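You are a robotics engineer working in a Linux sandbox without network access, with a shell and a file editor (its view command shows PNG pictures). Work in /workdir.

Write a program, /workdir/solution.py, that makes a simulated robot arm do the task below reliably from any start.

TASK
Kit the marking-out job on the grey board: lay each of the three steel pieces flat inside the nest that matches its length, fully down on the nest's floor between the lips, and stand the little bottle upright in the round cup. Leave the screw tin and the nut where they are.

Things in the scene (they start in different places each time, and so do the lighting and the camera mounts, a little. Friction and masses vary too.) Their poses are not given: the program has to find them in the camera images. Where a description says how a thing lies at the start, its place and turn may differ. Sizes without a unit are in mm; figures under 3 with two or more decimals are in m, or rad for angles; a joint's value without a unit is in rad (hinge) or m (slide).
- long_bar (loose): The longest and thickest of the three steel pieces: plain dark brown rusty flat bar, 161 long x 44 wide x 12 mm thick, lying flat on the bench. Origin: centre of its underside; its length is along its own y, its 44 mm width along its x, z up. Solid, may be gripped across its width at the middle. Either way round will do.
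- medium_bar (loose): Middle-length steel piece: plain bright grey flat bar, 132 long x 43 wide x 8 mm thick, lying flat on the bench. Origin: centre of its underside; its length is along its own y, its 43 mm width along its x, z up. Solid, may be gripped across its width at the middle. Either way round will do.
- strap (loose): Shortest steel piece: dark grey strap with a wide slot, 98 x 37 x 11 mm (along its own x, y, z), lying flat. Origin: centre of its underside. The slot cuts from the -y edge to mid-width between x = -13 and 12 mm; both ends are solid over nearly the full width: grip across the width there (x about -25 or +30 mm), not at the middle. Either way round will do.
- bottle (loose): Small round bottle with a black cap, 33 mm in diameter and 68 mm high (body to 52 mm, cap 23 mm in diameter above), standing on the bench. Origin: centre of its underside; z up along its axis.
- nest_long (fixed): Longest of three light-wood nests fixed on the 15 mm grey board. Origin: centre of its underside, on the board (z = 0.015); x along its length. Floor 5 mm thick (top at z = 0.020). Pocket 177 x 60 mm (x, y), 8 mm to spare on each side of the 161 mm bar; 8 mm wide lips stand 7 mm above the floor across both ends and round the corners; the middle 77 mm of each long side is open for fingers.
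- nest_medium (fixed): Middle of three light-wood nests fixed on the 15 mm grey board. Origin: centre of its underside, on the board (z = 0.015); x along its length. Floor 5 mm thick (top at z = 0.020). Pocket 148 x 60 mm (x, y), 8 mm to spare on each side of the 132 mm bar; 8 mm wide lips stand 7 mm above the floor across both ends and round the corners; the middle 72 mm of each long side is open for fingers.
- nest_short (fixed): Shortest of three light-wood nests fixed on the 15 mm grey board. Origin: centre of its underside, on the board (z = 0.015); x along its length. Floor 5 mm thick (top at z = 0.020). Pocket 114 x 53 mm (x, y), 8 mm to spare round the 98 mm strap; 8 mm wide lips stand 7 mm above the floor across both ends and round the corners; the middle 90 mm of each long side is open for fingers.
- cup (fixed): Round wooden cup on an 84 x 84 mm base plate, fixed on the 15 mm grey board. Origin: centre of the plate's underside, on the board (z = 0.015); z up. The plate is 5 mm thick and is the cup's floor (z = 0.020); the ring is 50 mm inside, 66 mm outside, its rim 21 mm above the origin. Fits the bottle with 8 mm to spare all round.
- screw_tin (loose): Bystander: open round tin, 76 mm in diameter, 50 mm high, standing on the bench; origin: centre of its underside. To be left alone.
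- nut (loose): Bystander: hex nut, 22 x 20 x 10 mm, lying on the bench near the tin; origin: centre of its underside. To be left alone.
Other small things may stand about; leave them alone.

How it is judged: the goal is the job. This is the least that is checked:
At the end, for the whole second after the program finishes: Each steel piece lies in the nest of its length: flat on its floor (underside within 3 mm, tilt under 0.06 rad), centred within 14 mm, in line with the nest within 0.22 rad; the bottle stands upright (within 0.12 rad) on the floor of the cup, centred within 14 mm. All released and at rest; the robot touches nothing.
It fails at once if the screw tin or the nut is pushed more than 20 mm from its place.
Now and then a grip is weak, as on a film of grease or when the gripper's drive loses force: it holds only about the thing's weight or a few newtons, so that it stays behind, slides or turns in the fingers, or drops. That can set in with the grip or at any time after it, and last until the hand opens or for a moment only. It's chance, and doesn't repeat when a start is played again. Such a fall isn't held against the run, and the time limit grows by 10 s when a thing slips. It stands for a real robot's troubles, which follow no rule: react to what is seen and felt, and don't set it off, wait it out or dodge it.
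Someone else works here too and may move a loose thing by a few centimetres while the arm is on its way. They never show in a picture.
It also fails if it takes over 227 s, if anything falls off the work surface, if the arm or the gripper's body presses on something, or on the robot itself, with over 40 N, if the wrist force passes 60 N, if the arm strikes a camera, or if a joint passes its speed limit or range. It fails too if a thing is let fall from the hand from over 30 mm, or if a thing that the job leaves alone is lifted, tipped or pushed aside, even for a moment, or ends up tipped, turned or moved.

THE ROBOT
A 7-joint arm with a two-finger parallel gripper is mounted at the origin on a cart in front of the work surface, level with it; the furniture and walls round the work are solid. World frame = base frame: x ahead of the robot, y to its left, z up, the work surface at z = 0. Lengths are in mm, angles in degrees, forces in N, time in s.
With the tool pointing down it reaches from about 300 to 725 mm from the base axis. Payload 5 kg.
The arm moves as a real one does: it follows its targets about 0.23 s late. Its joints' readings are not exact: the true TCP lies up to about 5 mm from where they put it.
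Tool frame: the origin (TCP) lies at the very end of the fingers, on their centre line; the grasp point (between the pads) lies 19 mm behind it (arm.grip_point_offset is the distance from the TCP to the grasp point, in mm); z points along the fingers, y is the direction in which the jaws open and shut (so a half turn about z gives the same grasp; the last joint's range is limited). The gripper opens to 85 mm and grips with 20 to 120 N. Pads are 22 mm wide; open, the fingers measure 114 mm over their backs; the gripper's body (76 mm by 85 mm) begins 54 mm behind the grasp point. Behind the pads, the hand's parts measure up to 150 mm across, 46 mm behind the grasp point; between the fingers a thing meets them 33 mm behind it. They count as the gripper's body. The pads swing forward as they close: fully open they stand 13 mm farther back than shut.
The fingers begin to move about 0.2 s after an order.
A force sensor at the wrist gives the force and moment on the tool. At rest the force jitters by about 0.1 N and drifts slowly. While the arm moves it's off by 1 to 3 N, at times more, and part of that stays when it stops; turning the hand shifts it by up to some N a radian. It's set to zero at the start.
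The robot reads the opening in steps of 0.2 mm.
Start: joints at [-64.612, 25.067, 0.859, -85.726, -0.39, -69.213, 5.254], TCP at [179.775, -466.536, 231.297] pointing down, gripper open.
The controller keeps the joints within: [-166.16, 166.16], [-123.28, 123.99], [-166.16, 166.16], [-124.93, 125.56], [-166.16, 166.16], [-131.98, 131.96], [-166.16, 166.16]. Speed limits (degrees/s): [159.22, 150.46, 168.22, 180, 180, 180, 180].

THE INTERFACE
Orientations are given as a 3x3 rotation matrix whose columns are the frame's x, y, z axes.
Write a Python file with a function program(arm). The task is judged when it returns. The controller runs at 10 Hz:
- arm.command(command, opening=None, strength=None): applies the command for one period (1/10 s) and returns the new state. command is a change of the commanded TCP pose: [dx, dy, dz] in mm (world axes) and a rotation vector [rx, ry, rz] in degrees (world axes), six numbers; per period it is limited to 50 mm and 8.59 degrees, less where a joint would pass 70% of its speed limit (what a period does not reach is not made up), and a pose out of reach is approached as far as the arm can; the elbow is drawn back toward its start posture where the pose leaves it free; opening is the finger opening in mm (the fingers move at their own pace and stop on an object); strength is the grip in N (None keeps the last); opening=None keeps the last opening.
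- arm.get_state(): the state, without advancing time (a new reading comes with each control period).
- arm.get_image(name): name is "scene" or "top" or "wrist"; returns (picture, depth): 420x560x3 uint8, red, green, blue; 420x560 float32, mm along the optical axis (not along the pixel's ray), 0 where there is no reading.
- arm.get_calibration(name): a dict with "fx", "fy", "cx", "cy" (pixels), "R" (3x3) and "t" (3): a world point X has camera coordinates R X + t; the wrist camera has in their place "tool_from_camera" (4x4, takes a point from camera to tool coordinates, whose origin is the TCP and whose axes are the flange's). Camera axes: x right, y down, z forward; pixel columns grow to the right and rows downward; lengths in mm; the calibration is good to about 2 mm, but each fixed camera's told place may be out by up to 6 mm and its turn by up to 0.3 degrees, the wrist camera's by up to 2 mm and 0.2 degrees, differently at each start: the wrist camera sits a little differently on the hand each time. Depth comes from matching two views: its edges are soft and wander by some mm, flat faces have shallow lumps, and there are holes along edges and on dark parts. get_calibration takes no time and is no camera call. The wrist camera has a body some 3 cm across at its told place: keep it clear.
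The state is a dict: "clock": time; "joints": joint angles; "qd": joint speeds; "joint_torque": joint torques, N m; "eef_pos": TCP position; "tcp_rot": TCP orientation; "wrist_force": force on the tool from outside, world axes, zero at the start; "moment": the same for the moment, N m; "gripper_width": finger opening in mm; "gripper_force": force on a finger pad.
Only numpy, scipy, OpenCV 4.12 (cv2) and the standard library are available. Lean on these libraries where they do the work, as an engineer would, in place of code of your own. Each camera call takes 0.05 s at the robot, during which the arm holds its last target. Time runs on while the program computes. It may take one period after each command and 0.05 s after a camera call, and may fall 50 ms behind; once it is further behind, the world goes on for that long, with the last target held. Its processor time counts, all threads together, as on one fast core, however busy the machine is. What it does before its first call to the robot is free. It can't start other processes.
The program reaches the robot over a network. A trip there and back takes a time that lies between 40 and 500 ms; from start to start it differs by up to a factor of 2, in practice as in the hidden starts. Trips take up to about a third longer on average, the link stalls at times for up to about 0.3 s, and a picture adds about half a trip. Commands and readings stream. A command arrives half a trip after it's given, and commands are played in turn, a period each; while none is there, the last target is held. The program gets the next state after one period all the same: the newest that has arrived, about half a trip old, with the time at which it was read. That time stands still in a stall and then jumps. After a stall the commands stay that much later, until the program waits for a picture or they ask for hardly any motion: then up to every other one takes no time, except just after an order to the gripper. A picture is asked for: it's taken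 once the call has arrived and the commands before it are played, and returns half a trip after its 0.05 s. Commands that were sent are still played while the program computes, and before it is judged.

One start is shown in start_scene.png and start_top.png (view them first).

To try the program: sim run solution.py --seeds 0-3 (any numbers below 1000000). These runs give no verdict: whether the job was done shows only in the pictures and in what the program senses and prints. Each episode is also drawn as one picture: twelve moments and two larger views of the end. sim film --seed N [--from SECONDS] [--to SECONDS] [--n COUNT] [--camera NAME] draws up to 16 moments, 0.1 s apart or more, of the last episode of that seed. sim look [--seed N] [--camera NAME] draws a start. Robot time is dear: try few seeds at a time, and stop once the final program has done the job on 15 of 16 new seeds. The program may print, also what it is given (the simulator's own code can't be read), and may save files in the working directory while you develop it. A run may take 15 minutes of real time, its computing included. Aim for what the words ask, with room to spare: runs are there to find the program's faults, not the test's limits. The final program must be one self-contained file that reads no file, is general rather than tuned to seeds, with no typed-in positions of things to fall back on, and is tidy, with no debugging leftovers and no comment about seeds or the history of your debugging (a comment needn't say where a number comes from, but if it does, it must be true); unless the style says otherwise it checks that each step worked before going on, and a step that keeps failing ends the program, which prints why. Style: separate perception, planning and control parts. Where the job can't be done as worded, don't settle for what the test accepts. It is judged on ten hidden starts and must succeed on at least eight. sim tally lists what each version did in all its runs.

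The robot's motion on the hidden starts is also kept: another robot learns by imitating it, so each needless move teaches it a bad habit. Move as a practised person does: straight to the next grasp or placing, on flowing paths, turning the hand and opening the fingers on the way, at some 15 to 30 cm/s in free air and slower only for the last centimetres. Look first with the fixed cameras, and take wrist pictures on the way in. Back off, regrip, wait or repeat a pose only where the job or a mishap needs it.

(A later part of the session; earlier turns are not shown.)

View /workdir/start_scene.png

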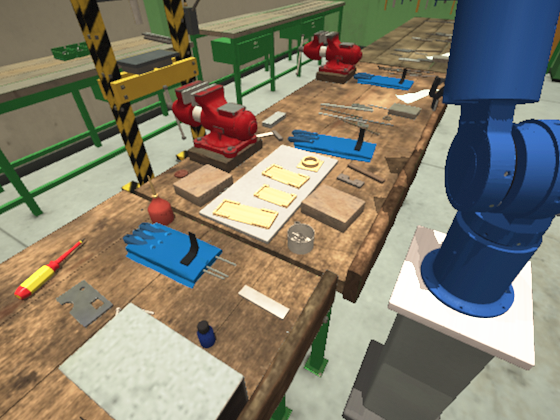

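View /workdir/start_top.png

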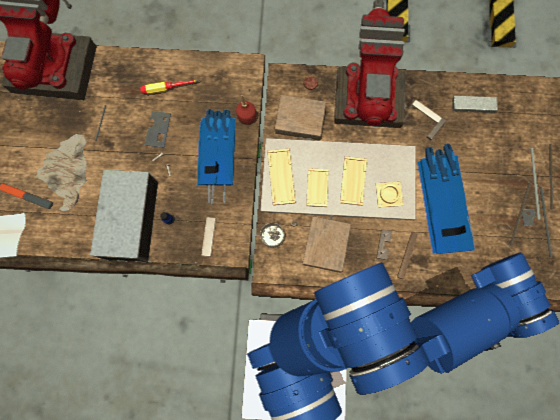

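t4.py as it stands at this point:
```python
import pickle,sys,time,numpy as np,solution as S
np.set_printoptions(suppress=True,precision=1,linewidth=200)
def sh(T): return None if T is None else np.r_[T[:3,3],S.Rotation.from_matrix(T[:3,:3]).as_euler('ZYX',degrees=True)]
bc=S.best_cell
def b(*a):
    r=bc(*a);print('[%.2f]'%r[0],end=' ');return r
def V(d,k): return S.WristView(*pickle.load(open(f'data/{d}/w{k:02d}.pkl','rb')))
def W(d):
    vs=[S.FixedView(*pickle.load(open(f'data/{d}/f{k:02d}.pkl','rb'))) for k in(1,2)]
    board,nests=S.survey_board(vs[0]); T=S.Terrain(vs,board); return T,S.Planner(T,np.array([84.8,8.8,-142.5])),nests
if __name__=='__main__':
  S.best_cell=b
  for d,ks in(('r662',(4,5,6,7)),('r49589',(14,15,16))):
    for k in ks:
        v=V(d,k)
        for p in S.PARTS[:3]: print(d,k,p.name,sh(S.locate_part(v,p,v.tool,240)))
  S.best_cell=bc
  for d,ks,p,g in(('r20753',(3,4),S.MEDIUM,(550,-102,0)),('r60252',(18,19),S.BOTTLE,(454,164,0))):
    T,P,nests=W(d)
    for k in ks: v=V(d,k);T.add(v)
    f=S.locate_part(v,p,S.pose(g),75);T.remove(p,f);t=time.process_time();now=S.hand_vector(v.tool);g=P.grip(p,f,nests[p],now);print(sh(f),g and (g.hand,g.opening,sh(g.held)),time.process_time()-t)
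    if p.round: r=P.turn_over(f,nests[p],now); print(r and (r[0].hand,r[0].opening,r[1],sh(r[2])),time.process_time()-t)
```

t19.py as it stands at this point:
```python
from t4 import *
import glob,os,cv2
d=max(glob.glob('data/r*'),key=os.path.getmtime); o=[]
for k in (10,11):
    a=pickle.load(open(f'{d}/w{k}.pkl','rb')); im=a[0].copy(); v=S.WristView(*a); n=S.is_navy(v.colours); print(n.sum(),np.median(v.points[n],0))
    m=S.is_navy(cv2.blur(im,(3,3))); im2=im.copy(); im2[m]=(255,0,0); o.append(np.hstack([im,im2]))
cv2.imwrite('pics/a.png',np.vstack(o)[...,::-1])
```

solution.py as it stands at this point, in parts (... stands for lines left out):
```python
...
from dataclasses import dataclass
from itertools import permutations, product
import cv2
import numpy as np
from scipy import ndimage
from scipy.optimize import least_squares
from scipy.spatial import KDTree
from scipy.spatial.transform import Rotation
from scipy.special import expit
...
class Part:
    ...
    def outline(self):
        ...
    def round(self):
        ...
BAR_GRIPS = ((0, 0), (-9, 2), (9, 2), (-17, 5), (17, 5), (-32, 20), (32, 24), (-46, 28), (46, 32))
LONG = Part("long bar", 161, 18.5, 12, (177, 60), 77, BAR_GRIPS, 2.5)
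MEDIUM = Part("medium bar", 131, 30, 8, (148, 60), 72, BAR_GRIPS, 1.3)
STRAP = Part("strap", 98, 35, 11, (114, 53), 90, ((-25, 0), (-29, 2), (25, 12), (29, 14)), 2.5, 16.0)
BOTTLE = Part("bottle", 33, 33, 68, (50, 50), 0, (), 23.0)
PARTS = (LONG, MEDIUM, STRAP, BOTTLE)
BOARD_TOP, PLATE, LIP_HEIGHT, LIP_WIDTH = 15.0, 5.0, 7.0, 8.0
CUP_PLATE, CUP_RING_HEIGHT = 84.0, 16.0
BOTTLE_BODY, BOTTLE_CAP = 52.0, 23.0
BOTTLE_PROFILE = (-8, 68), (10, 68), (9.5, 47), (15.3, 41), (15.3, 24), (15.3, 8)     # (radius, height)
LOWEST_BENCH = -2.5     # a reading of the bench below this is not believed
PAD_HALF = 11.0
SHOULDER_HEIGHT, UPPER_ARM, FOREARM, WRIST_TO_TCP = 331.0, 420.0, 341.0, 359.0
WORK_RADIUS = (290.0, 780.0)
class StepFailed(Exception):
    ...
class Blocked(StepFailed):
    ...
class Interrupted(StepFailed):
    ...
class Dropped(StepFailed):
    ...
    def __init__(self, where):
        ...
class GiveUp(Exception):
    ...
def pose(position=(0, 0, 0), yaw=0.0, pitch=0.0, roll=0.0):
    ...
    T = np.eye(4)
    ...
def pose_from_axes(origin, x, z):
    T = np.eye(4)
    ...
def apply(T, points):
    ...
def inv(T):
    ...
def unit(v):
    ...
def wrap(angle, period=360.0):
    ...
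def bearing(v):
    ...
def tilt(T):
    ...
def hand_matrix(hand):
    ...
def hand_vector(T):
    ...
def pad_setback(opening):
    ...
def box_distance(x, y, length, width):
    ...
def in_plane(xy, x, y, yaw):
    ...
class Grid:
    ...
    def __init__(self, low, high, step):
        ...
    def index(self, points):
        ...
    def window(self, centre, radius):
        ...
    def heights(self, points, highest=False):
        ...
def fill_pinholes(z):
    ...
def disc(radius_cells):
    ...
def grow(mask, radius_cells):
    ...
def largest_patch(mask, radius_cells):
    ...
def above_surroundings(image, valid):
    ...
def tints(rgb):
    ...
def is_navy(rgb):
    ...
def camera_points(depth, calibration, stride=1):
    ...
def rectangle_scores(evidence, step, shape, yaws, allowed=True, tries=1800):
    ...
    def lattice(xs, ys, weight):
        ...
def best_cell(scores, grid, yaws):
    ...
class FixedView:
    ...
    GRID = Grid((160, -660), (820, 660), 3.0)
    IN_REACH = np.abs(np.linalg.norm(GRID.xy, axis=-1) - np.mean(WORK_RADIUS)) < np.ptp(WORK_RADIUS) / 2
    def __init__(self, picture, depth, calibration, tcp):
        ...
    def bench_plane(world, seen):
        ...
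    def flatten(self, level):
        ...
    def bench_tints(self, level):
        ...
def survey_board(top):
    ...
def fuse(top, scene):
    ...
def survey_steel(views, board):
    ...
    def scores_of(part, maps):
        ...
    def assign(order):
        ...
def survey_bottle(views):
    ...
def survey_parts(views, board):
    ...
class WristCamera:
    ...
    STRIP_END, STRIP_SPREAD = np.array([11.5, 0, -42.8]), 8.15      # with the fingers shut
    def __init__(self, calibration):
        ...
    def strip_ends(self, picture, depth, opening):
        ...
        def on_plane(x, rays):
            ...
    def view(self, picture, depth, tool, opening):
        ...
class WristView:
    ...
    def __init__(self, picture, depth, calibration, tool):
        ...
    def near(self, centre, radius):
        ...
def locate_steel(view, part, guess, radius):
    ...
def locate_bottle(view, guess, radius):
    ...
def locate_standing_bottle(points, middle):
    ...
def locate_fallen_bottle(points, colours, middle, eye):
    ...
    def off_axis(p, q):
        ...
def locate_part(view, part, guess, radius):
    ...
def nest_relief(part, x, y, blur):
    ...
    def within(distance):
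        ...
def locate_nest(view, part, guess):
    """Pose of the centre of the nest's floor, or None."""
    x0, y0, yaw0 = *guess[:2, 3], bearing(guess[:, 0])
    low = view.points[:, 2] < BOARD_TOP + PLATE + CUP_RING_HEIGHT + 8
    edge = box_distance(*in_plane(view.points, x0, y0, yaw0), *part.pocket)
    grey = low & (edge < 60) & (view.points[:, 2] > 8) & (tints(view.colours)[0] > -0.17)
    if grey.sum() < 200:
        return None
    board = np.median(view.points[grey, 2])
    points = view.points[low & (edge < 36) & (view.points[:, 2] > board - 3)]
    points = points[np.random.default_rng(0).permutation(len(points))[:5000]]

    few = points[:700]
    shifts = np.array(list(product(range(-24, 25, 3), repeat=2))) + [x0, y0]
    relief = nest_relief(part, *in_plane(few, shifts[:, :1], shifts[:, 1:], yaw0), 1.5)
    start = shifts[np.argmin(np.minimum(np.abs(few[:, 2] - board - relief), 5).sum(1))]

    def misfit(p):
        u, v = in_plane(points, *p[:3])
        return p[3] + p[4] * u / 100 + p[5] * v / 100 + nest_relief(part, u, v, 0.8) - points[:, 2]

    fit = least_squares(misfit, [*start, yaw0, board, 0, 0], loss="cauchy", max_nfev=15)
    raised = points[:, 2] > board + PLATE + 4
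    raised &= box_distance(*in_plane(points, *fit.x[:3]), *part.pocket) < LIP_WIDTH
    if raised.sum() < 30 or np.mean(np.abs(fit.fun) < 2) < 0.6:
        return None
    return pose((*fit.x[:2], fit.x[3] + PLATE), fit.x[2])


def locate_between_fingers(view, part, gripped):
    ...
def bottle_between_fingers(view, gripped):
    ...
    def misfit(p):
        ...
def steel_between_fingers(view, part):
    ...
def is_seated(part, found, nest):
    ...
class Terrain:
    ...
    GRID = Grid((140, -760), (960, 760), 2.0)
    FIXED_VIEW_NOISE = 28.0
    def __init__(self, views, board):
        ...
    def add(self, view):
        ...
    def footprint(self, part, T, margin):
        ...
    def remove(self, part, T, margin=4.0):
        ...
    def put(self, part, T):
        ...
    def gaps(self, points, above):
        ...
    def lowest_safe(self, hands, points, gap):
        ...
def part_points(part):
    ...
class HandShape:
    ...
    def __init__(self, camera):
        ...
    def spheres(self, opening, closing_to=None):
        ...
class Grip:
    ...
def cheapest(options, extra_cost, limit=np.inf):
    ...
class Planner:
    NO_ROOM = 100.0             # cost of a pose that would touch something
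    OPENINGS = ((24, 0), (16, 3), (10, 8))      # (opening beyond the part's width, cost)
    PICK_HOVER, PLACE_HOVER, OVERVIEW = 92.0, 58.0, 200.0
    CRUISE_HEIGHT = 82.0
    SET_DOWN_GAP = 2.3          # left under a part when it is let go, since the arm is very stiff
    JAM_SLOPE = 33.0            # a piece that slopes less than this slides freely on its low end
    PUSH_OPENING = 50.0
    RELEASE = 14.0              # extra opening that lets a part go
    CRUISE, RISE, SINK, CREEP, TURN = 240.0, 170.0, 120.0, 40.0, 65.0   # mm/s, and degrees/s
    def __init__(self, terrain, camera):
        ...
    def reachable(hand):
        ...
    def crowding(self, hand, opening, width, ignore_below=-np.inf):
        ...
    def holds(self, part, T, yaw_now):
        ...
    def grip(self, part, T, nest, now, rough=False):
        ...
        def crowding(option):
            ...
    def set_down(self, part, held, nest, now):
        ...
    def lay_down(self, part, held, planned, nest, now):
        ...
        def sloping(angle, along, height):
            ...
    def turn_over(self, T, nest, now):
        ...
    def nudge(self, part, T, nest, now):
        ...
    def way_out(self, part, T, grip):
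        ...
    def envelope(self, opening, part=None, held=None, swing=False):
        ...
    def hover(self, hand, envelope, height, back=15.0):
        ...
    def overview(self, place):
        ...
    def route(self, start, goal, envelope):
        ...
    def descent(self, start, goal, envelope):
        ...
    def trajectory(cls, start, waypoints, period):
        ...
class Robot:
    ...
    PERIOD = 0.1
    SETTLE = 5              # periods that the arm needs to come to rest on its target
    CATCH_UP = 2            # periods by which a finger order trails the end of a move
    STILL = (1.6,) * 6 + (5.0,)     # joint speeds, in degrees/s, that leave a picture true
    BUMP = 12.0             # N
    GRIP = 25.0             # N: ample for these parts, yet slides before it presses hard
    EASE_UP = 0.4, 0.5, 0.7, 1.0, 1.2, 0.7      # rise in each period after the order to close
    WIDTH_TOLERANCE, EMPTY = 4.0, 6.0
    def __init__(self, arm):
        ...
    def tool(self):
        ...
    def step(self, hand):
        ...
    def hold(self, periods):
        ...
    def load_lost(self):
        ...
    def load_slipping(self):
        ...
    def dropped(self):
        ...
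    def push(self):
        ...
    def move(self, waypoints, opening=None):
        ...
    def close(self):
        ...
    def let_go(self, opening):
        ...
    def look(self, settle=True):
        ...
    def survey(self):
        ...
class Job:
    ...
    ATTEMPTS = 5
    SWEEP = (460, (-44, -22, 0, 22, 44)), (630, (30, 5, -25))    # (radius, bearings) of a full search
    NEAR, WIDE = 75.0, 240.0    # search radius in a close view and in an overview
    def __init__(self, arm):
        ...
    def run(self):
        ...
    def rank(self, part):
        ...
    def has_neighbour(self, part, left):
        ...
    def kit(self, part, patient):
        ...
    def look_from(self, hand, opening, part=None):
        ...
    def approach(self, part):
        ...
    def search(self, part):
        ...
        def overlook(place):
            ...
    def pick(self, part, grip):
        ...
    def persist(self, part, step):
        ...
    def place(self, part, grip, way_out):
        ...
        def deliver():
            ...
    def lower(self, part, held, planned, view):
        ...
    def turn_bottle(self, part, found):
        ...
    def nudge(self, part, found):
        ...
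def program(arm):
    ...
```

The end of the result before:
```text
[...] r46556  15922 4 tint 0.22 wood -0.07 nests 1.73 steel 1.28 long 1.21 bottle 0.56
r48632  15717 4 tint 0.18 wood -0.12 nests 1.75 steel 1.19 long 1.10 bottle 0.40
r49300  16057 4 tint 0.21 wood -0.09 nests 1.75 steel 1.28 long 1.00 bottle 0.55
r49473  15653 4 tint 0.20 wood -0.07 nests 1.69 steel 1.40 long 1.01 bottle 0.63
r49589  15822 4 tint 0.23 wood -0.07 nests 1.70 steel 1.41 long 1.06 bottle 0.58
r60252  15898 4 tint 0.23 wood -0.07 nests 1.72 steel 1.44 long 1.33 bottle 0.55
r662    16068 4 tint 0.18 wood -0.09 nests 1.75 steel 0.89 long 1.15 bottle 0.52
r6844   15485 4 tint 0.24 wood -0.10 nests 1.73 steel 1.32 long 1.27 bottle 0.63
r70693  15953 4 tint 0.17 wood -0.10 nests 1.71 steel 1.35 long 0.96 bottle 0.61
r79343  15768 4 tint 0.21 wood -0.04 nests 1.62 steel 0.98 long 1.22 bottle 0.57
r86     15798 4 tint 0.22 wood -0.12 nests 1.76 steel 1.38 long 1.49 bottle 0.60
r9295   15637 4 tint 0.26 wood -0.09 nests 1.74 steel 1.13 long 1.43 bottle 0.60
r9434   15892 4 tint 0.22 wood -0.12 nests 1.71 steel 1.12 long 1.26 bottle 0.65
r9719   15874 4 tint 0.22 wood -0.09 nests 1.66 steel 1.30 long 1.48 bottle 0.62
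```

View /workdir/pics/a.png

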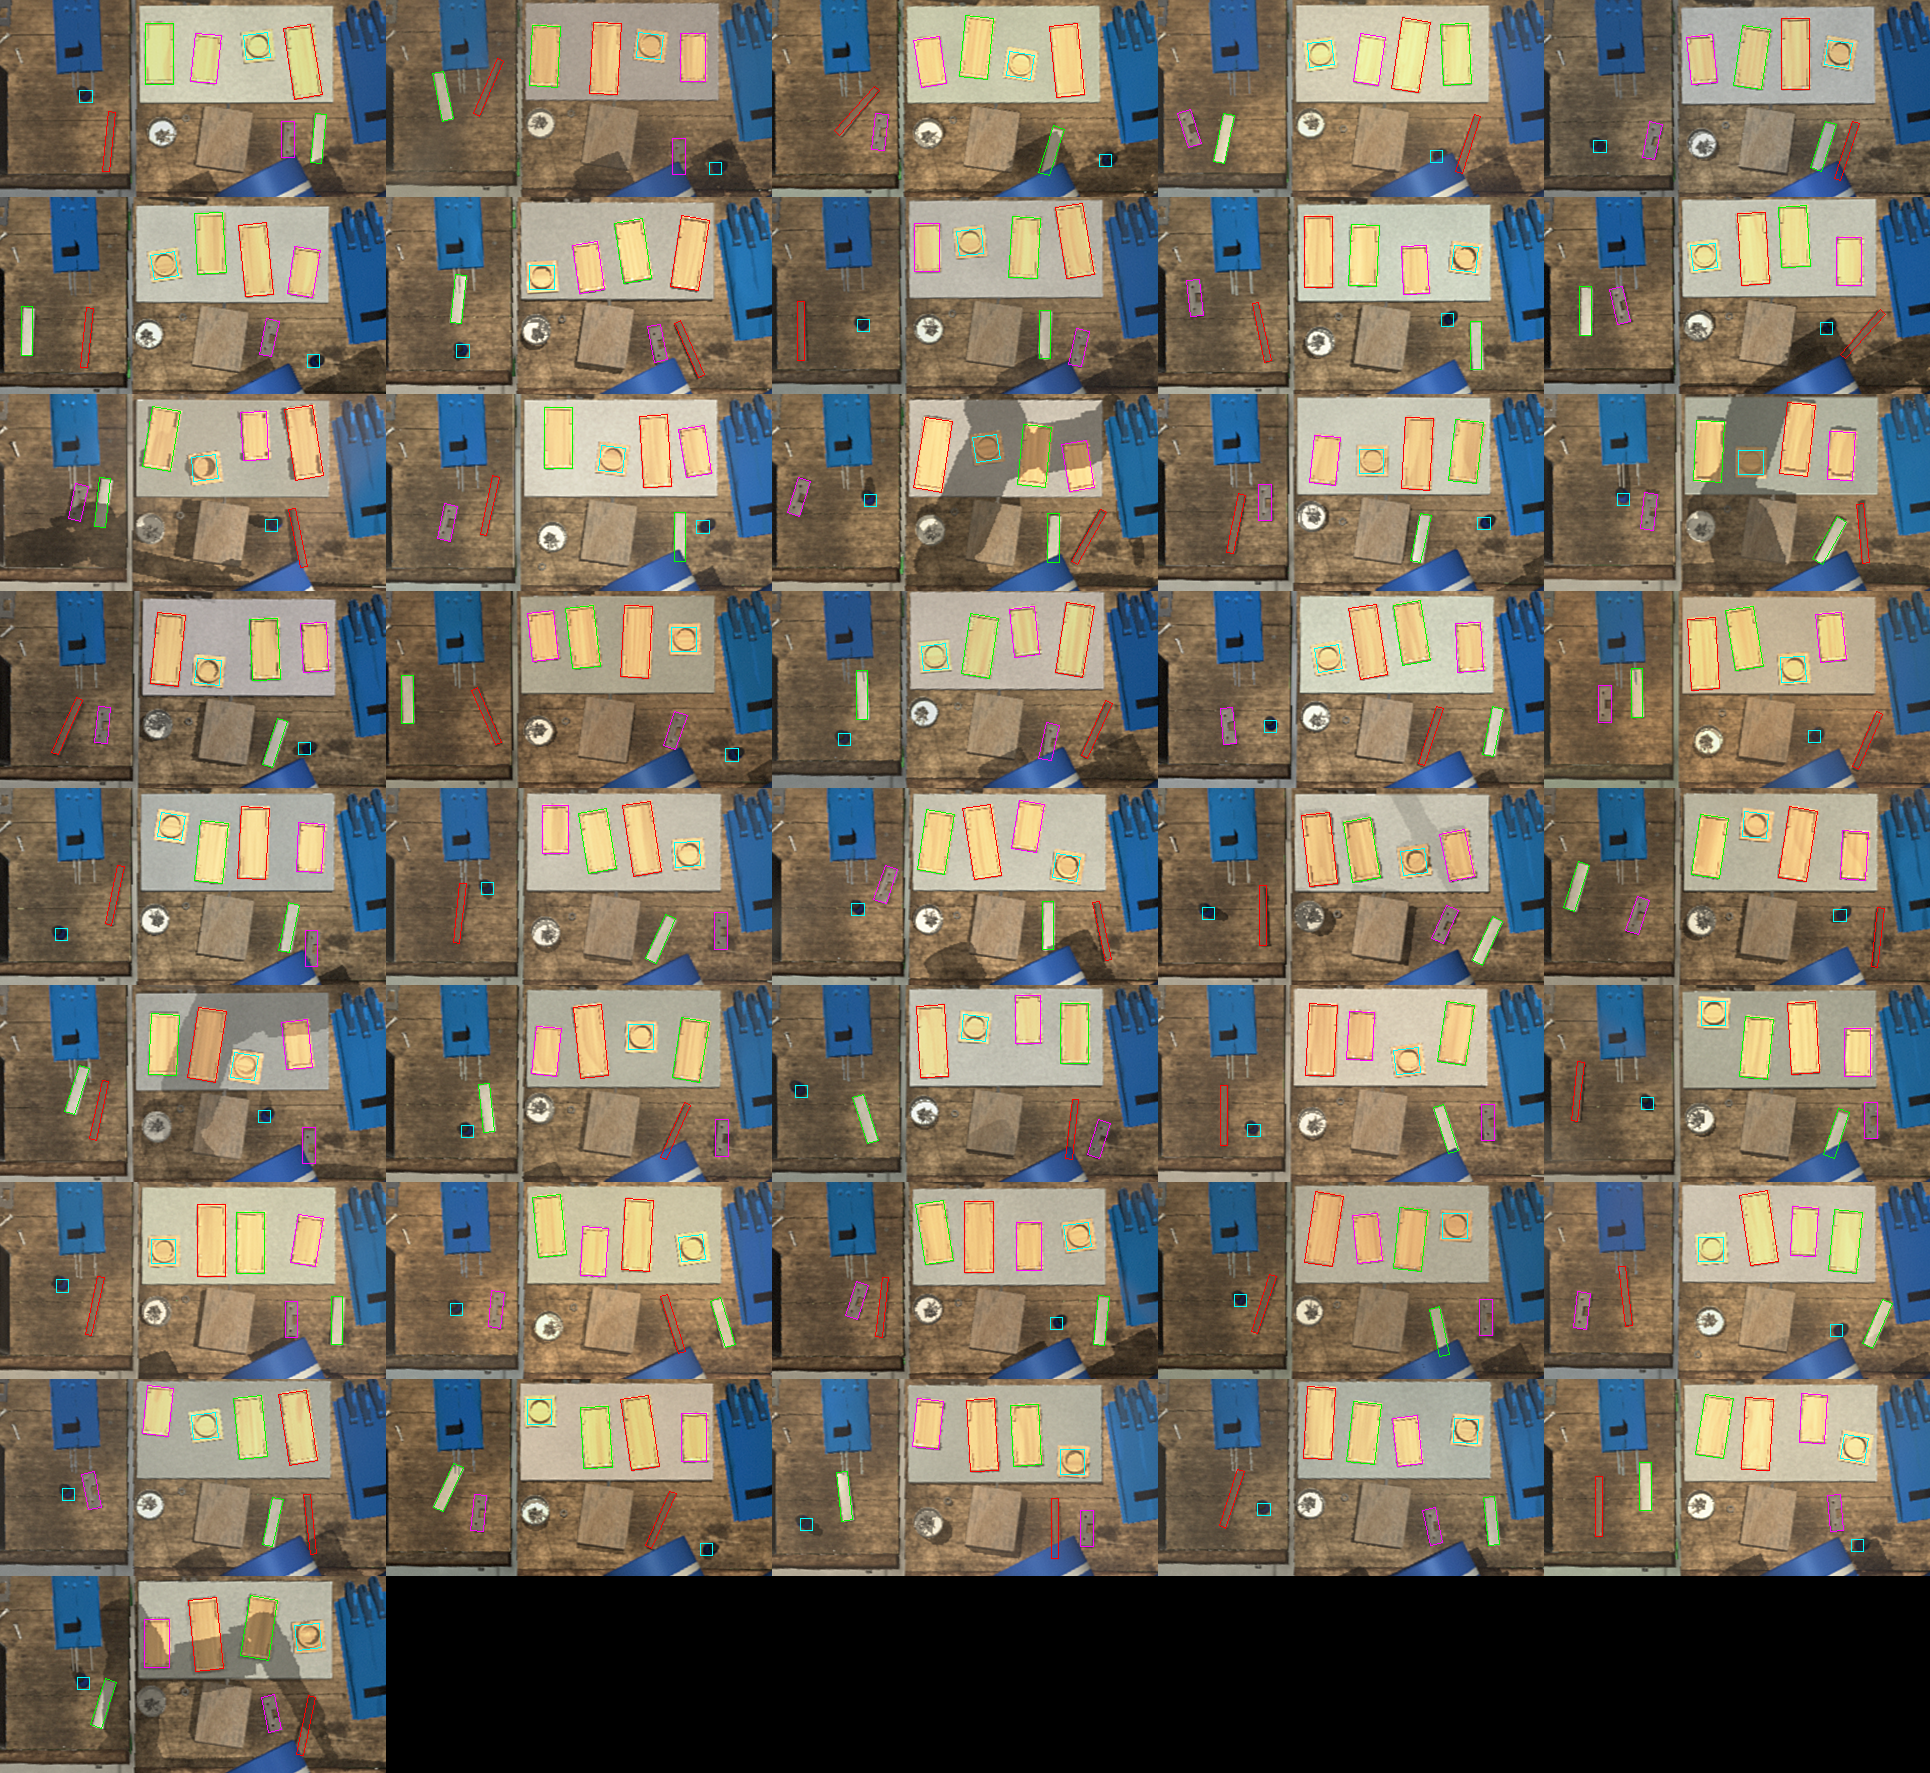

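```bash
cd /workdir && cp solution.py old.py && cat > e21.py <<'E'
exec(open('ed.py').read())
between('    grey = low & (edge < 60)','    points = view.points[low & (edge < 36)','''    level = (edge < 60) & (np.abs(view.points[:, 2] - BOARD_TOP - 2) < 9)
    if level.sum() < 400:
        return None
    blue = tints(view.colours[level])[0]
    board = np.median(view.points[level, 2][blue > np.percentile(blue, 85) - 0.08])     # greyer than wood
''')
save()
E
python e21.py; cat > t24.py <<'E'
from t4 import *
import glob,old
n=0;worst=0
for d in sorted(glob.glob('data/r*')):
    T,P,nests=W(d[5:])
    for f in sorted(glob.glob(d+'/w*.pkl')):
        a=pickle.load(open(f,'rb')); t=a[3]
        for p,N in nests.items():
            if np.linalg.norm(N[:2,3]-t[:2,3])<50 and 70<t[2,3]<125:
                v=S.WristView(*a); r=S.locate_nest(v,p,N); o=old.locate_nest(v,p,N); n+=1
                if r is None or o is None: print(f,p.name,r is None,o is None)
                else: worst=max(worst,np.abs(r-o)[:3,3].max())
print(n,worst)
E
python t24.py; rm old.py; awk 'length>110' solution.py; python -m pyflakes solution.py; md5sum solution.py; sim run solution.py --seeds 605,800-802 | tee f1.txt
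```

```text
data/r27517/w02.pkl strap True False
97 0.12450876502543906
adda16be8c39c900e560af17c41dad2d  solution.py
seed 605: ran (46.46 s, 1.38 s of it while the program computed)
  peaks (forces smoothed over 0.04 s; joint_speed as a share of its limit): {'wrist_N': 22.03, 'joint_speed': 0.26}
  printed:
    medium bar: in place
    strap: in place
    long bar: in place
    bottle: in place
seed 800: ran (47.13 s, 1.3 s of it while the program computed)
  peaks (forces smoothed over 0.04 s; joint_speed as a share of its limit): {'wrist_N': 19.03, 'joint_speed': 0.21}; upsets: ['long_bar was moved 15 mm at 2.7 s']
  printed:
    long bar: in place
    strap: in place
    medium bar: in place
    bottle: in place
seed 801: ran (51.26 s, 1.48 s of it while the program computed)
  peaks (forces smoothed over 0.04 s; joint_speed as a share of its limit): {'wrist_N': 17.89, 'joint_speed': 0.22}
  printed:
    medium bar: in place
    long bar: in place
    strap: in place
    bottle: in place
seed 802: ran (50.63 s, 1.46 s of it while the program computed)
  peaks (forces smoothed over 0.04 s; joint_speed as a share of its limit): {'wrist_N': 16.8, 'joint_speed': 0.3}
  printed:
    long bar: in place
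    medium bar: in place
    strap: in place
    bottle: in place
seed 605 drawn, picture: /workdir/pics/film_128_605.png
seed 800 drawn, picture: /workdir/pics/film_128_800.png
seed 801 drawn, picture: /workdir/pics/film_128_801.png
seed 802 drawn, picture: /workdir/pics/film_128_802.png
4 run
```

```bash
cd /workdir && python - <<'E'
from t4 import *
np.set_printoptions(precision=2)
T,P,nests=W('r27517'); v=V('r27517',2); N=nests[S.STRAP]
edge=S.box_distance(*S.in_plane(v.points,*N[:2,3],S.bearing(N[:,0])),*S.STRAP.pocket); l=(edge<60)&(abs(v.points[:,2]-17)<9)
print(np.percentile(S.tints(v.colours[l])[0],[5,25,50,65,75,85,95]))
E
cp solution.py old.py; cat > e22.py <<'E'
exec(open('ed.py').read())
between('    level = (edge < 60)','    points = view.points[low & (edge < 36)','''    blue = tints(view.colours)[0]
    level = (edge < 60) & (np.abs(view.points[:, 2] - BOARD_TOP - 2) < 9) & (blue < 0.2)
    if level.sum() < 400:
        return None
    grey = level & (blue > np.percentile(blue[level], 75) - 0.08)       # the board, not the yellower wood
    board = np.median(view.points[grey, 2])
''')
save()
E
python e22.py; python t24.py; rm old.py; awk 'length>110' solution.py; python -m pyflakes solution.py; md5sum solution.py
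```

```text
[-0.34 -0.06 -0.02 -0.01 -0.01  0.37  0.39]
data/r27517/w02.pkl strap False True
97 0.050855057918056445
d75e3cda71e824f35ed102359b884401  solution.py
```

```bash
cd /workdir && sim run solution.py --seeds 900-903 | grep -v drawn | tee f1.txt
```

```text
seed 900: ran (52.98 s, 1.08 s of it while the program computed)
  peaks (forces smoothed over 0.04 s; joint_speed as a share of its limit): {'wrist_N': 23.94, 'joint_speed': 0.22}
  printed:
    medium bar: in place
    long bar: in place
    strap: in place
    bottle: in place
seed 901: ran (49.13 s, 1.13 s of it while the program computed)
  peaks (forces smoothed over 0.04 s; joint_speed as a share of its limit): {'wrist_N': 14.2, 'joint_speed': 0.24}
  printed:
    medium bar: in place
    long bar: in place
    strap: in place
    bottle: in place
seed 902: ran (49.84 s, 1.18 s of it while the program computed)
  peaks (forces smoothed over 0.04 s; joint_speed as a share of its limit): {'wrist_N': 27.49, 'joint_speed': 0.28}; upsets: ['long_bar was moved 22 mm at 25.2 s']
  printed:
    strap: in place
    medium bar: in place
    long bar: in place
    bottle: in place
seed 903: ran (50.76 s, 1.38 s of it while the program computed)
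  peaks (forces smoothed over 0.04 s; joint_speed as a share of its limit): {'wrist_N': 13.97, 'joint_speed': 0.31}
  printed:
    long bar: in place
    medium bar: in place
    strap: in place
    bottle: in place
4 run
```

```bash
cd /workdir && sim run solution.py --seeds 904-907 | grep -v drawn | tee f2.txt
```

```text
seed 904: ran (49.68 s, 0.9 s of it while the program computed)
  peaks (forces smoothed over 0.04 s; joint_speed as a share of its limit): {'wrist_N': 35.66, 'joint_speed': 0.3}; upsets: ['long_bar was moved 30 mm at 2.8 s']
  printed:
    long bar: in place
    strap: in place
    medium bar: in place
    bottle: in place
seed 905: ran (56.89 s, 1.15 s of it while the program computed)
  peaks (forces smoothed over 0.04 s; joint_speed as a share of its limit): {'wrist_N': 17.36, 'joint_speed': 0.24}; upsets: ['long_bar was moved 29 mm at 3.4 s']
  printed:
    long bar: in place
    strap: it could not be seen to lie right in its nest
    strap: in place
    medium bar: in place
    bottle: in place
seed 906: ran (52.41 s, 1.6 s of it while the program computed)
  peaks (forces smoothed over 0.04 s; joint_speed as a share of its limit): {'wrist_N': 28.89, 'joint_speed': 0.26}; upsets: ['long_bar was moved 26 mm at 16.3 s']
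  printed:
    medium bar: in place
    strap: in place
    long bar: in place
    bottle: in place
seed 907: ran (50.65 s, 0.96 s of it while the program computed)
  peaks (forces smoothed over 0.04 s; joint_speed as a share of its limit): {'wrist_N': 18.78, 'joint_speed': 0.2}; upsets: ['long_bar was moved 28 mm at 24.1 s']
  printed:
    strap: in place
    medium bar: in place
    long bar: in place
    bottle: in place
4 run
```

```bash
cd /workdir && sim film --seed 905 --from 20 --to 31 --n 16 --camera wrist && cp $(ls -t pics/part_*_905.png | head -1) pics/b.png; sim run solution.py --seeds 908-911 | grep -v drawn | tee f3.txt
```

View /workdir/pics/b.png

```text
picture: /workdir/pics/part_8_905.png
seed 908: ran (47.36 s, 1.08 s of it while the program computed)
  peaks (forces smoothed over 0.04 s; joint_speed as a share of its limit): {'wrist_N': 34.98, 'joint_speed': 0.22}
  printed:
    long bar: in place
    strap: in place
    medium bar: in place
    bottle: in place
seed 909: ran (58.28 s, 1.06 s of it while the program computed)
  peaks (forces smoothed over 0.04 s; joint_speed as a share of its limit): {'wrist_N': 23.77, 'joint_speed': 0.24}; upsets: ['long_bar was moved 15 mm at 35.7 s']
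  printed:
    strap: in place
    medium bar: it slipped from the fingers
    medium bar: it slipped from the fingers
    medium bar: in place
    long bar: in place
    bottle: in place
seed 910: ran (49.2 s, 1.04 s of it while the program computed)
  peaks (forces smoothed over 0.04 s; joint_speed as a share of its limit): {'wrist_N': 17.48, 'joint_speed': 0.28}; upsets: ['long_bar was moved 20 mm at 2.4 s']
  printed:
    long bar: in place
    medium bar: in place
    strap: in place
    bottle: in place
seed 911: ran (54.07 s, 1.02 s of it while the program computed)
  peaks (forces smoothed over 0.04 s; joint_speed as a share of its limit): {'wrist_N': 24.26, 'joint_speed': 0.26}; upsets: ['long_bar was moved 19 mm at 16.8 s']
  printed:
    strap: in place
    medium bar: in place
    long bar: in place
    bottle: in place
4 run
```

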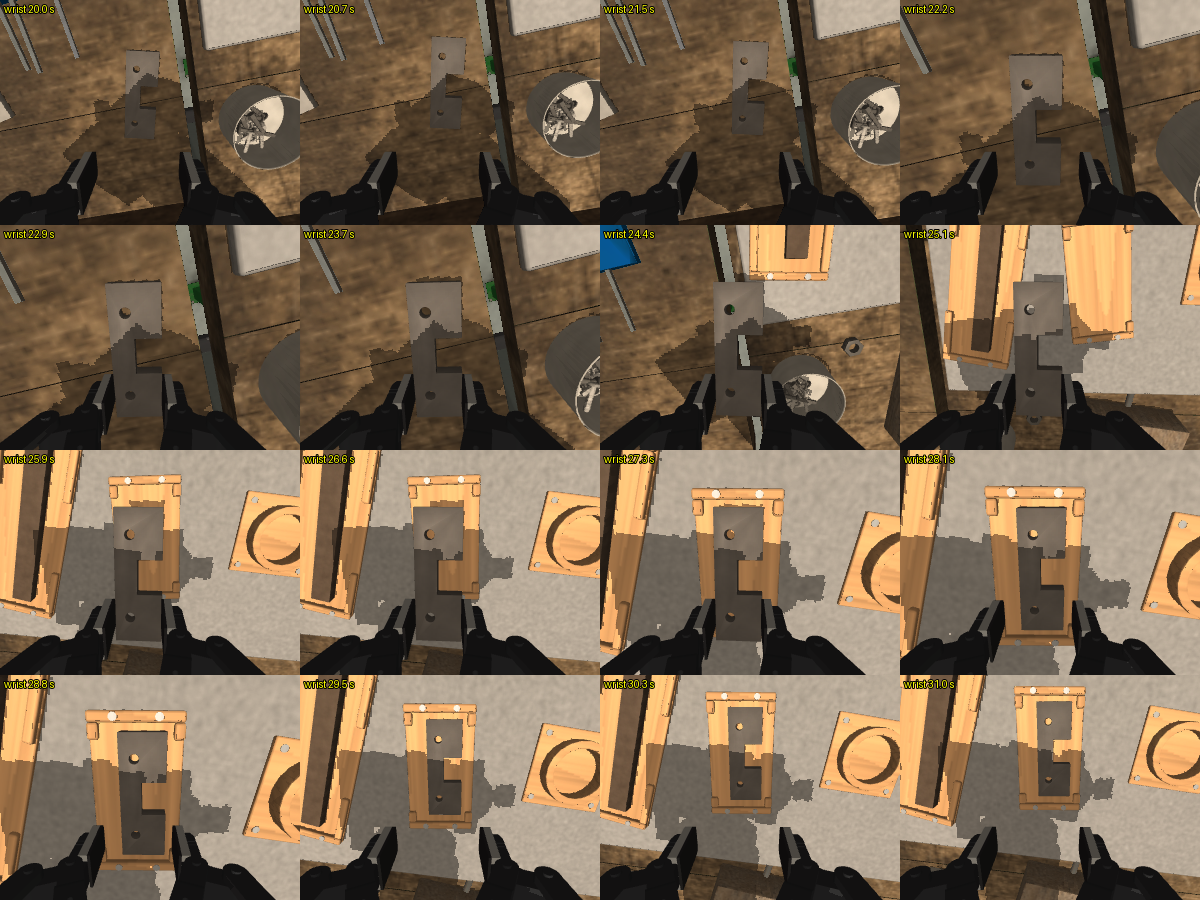

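```bash
cd /workdir && sim run solution.py --seeds 912-915 | grep -v drawn | tee f4.txt; sim tally | tail -12; md5sum solution.py; python - <<'E'
import glob,os,cv2,numpy as np
t=[]
for s in range(900,916):
    im=cv2.imread(max(glob.glob(f'pics/film_*_{s}.png'),key=os.path.getmtime))
    a=cv2.resize(im[675:,:600],(300,225),interpolation=cv2.INTER_AREA); b=cv2.resize(im[675+120:675+270,600+240:600+440],(300,225),interpolation=cv2.INTER_CUBIC)
    c=np.hstack([a,b]); cv2.putText(c,str(s),(5,35),0,.7,(0,0,255),2); t.append(c)
t+=[t[0]*0]*2
cv2.imwrite('pics/a.png',np.vstack([np.hstack(t[i:i+3]) for i in range(0,18,3)]))
E
```

View /workdir/pics/a.png

```text
seed 912: ran (48.22 s, 1.02 s of it while the program computed)
  peaks (forces smoothed over 0.04 s; joint_speed as a share of its limit): {'wrist_N': 13.49, 'joint_speed': 0.21}; upsets: ['long_bar was moved 35 mm at 2.3 s']
  printed:
    long bar: in place
    strap: in place
    medium bar: in place
    bottle: in place
seed 913: ran (56.78 s, 1.29 s of it while the program computed)
  peaks (forces smoothed over 0.04 s; joint_speed as a share of its limit): {'wrist_N': 21.29, 'joint_speed': 0.19}; upsets: ['long_bar was moved 17 mm at 14.8 s']
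  printed:
    medium bar: in place
    long bar: it slipped from the fingers
    long bar: in place
    strap: in place
    bottle: in place
seed 914: ran (55.99 s, 0.93 s of it while the program computed)
  peaks (forces smoothed over 0.04 s; joint_speed as a share of its limit): {'wrist_N': 23.83, 'joint_speed': 0.29}; upsets: ['long_bar was moved 20 mm at 33.2 s']
  printed:
    medium bar: it slipped from the fingers
    medium bar: in place
    strap: it slipped from the fingers
    strap: in place
    long bar: in place
    bottle: in place
seed 915: ran (60.6 s, 1.98 s of it while the program computed)
  peaks (forces smoothed over 0.04 s; joint_speed as a share of its limit): {'wrist_N': 30.51, 'joint_speed': 0.43}
  printed:
    long bar: in place
    strap: in place
    medium bar: in place
    bottle: in place
4 run
version 16, solution.py: 8 runs, on seeds 200-207; peak wrist force 32 N, highest fall 2 mm, largest shift of a thing to be left alone 0 mm
version 17, dev.py: 2 runs, on seeds 204,207; peak wrist force 19 N, highest fall 0 mm, largest shift of a thing to be left alone 0 mm
version 18, solution.py: 8 runs, on seeds 300-307; peak wrist force 33 N, highest fall 3 mm, largest shift of a thing to be left alone 0 mm
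version 19, dev.py: 1 runs, on seeds 302; peak wrist force 61 N, highest fall 0 mm, largest shift of a thing to be left alone 0 mm
version 20, solution.py: 4 runs, on seeds 400-403; peak wrist force 28 N, highest fall 1 mm, largest shift of a thing to be left alone 0 mm
version 21, dev.py: 1 runs, on seeds 401; peak wrist force 30 N, highest fall 1 mm, largest shift of a thing to be left alone 0 mm
version 22, solution.py: 4 runs, on seeds 500-503; peak wrist force 36 N, highest fall 1 mm, largest shift of a thing to be left alone 0 mm
version 23, dev.py: 1 runs, on seeds 500; peak wrist force 36 N, highest fall 1 mm, largest shift of a thing to be left alone 0 mm
version 24, solution.py: 8 runs, on seeds 600-607; peak wrist force 34 N, highest fall 1 mm, largest shift of a thing to be left alone 0 mm
version 25, sv.py: 41 runs, on seeds 605,700-739; peak wrist force 0 N, highest fall 0 mm, largest shift of a thing to be left alone 0 mm
version 26, solution.py: 4 runs, on seeds 605,800-802; peak wrist force 22 N, highest fall 1 mm, largest shift of a thing to be left alone 0 mm
version 27, solution.py as it stands: 16 runs, on seeds 900-915; peak wrist force 36 N, highest fall 1 mm, largest shift of a thing to be left alone 0 mm
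d75e3cda71e824f35ed102359b884401  solution.py
```

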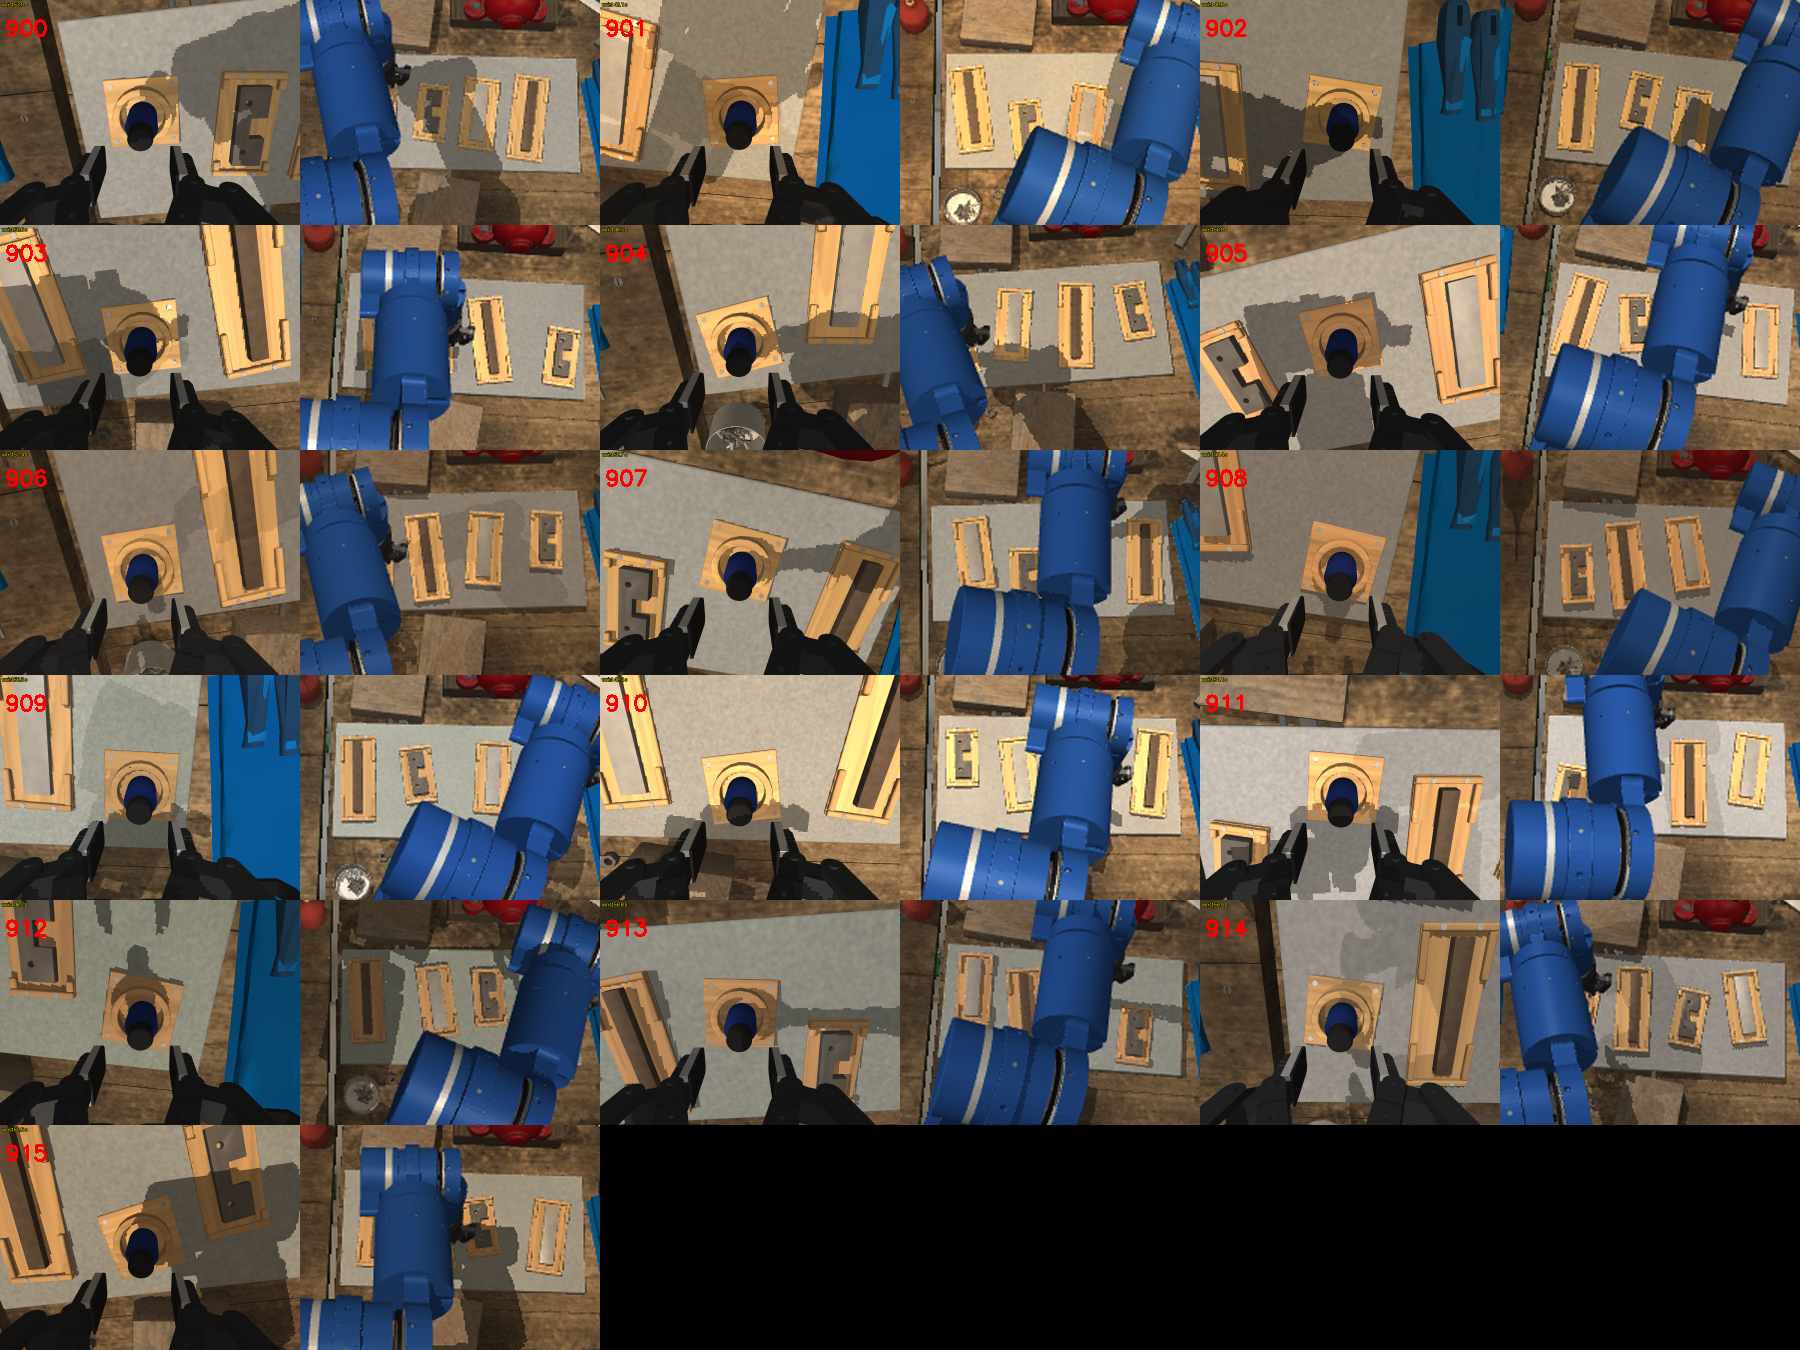

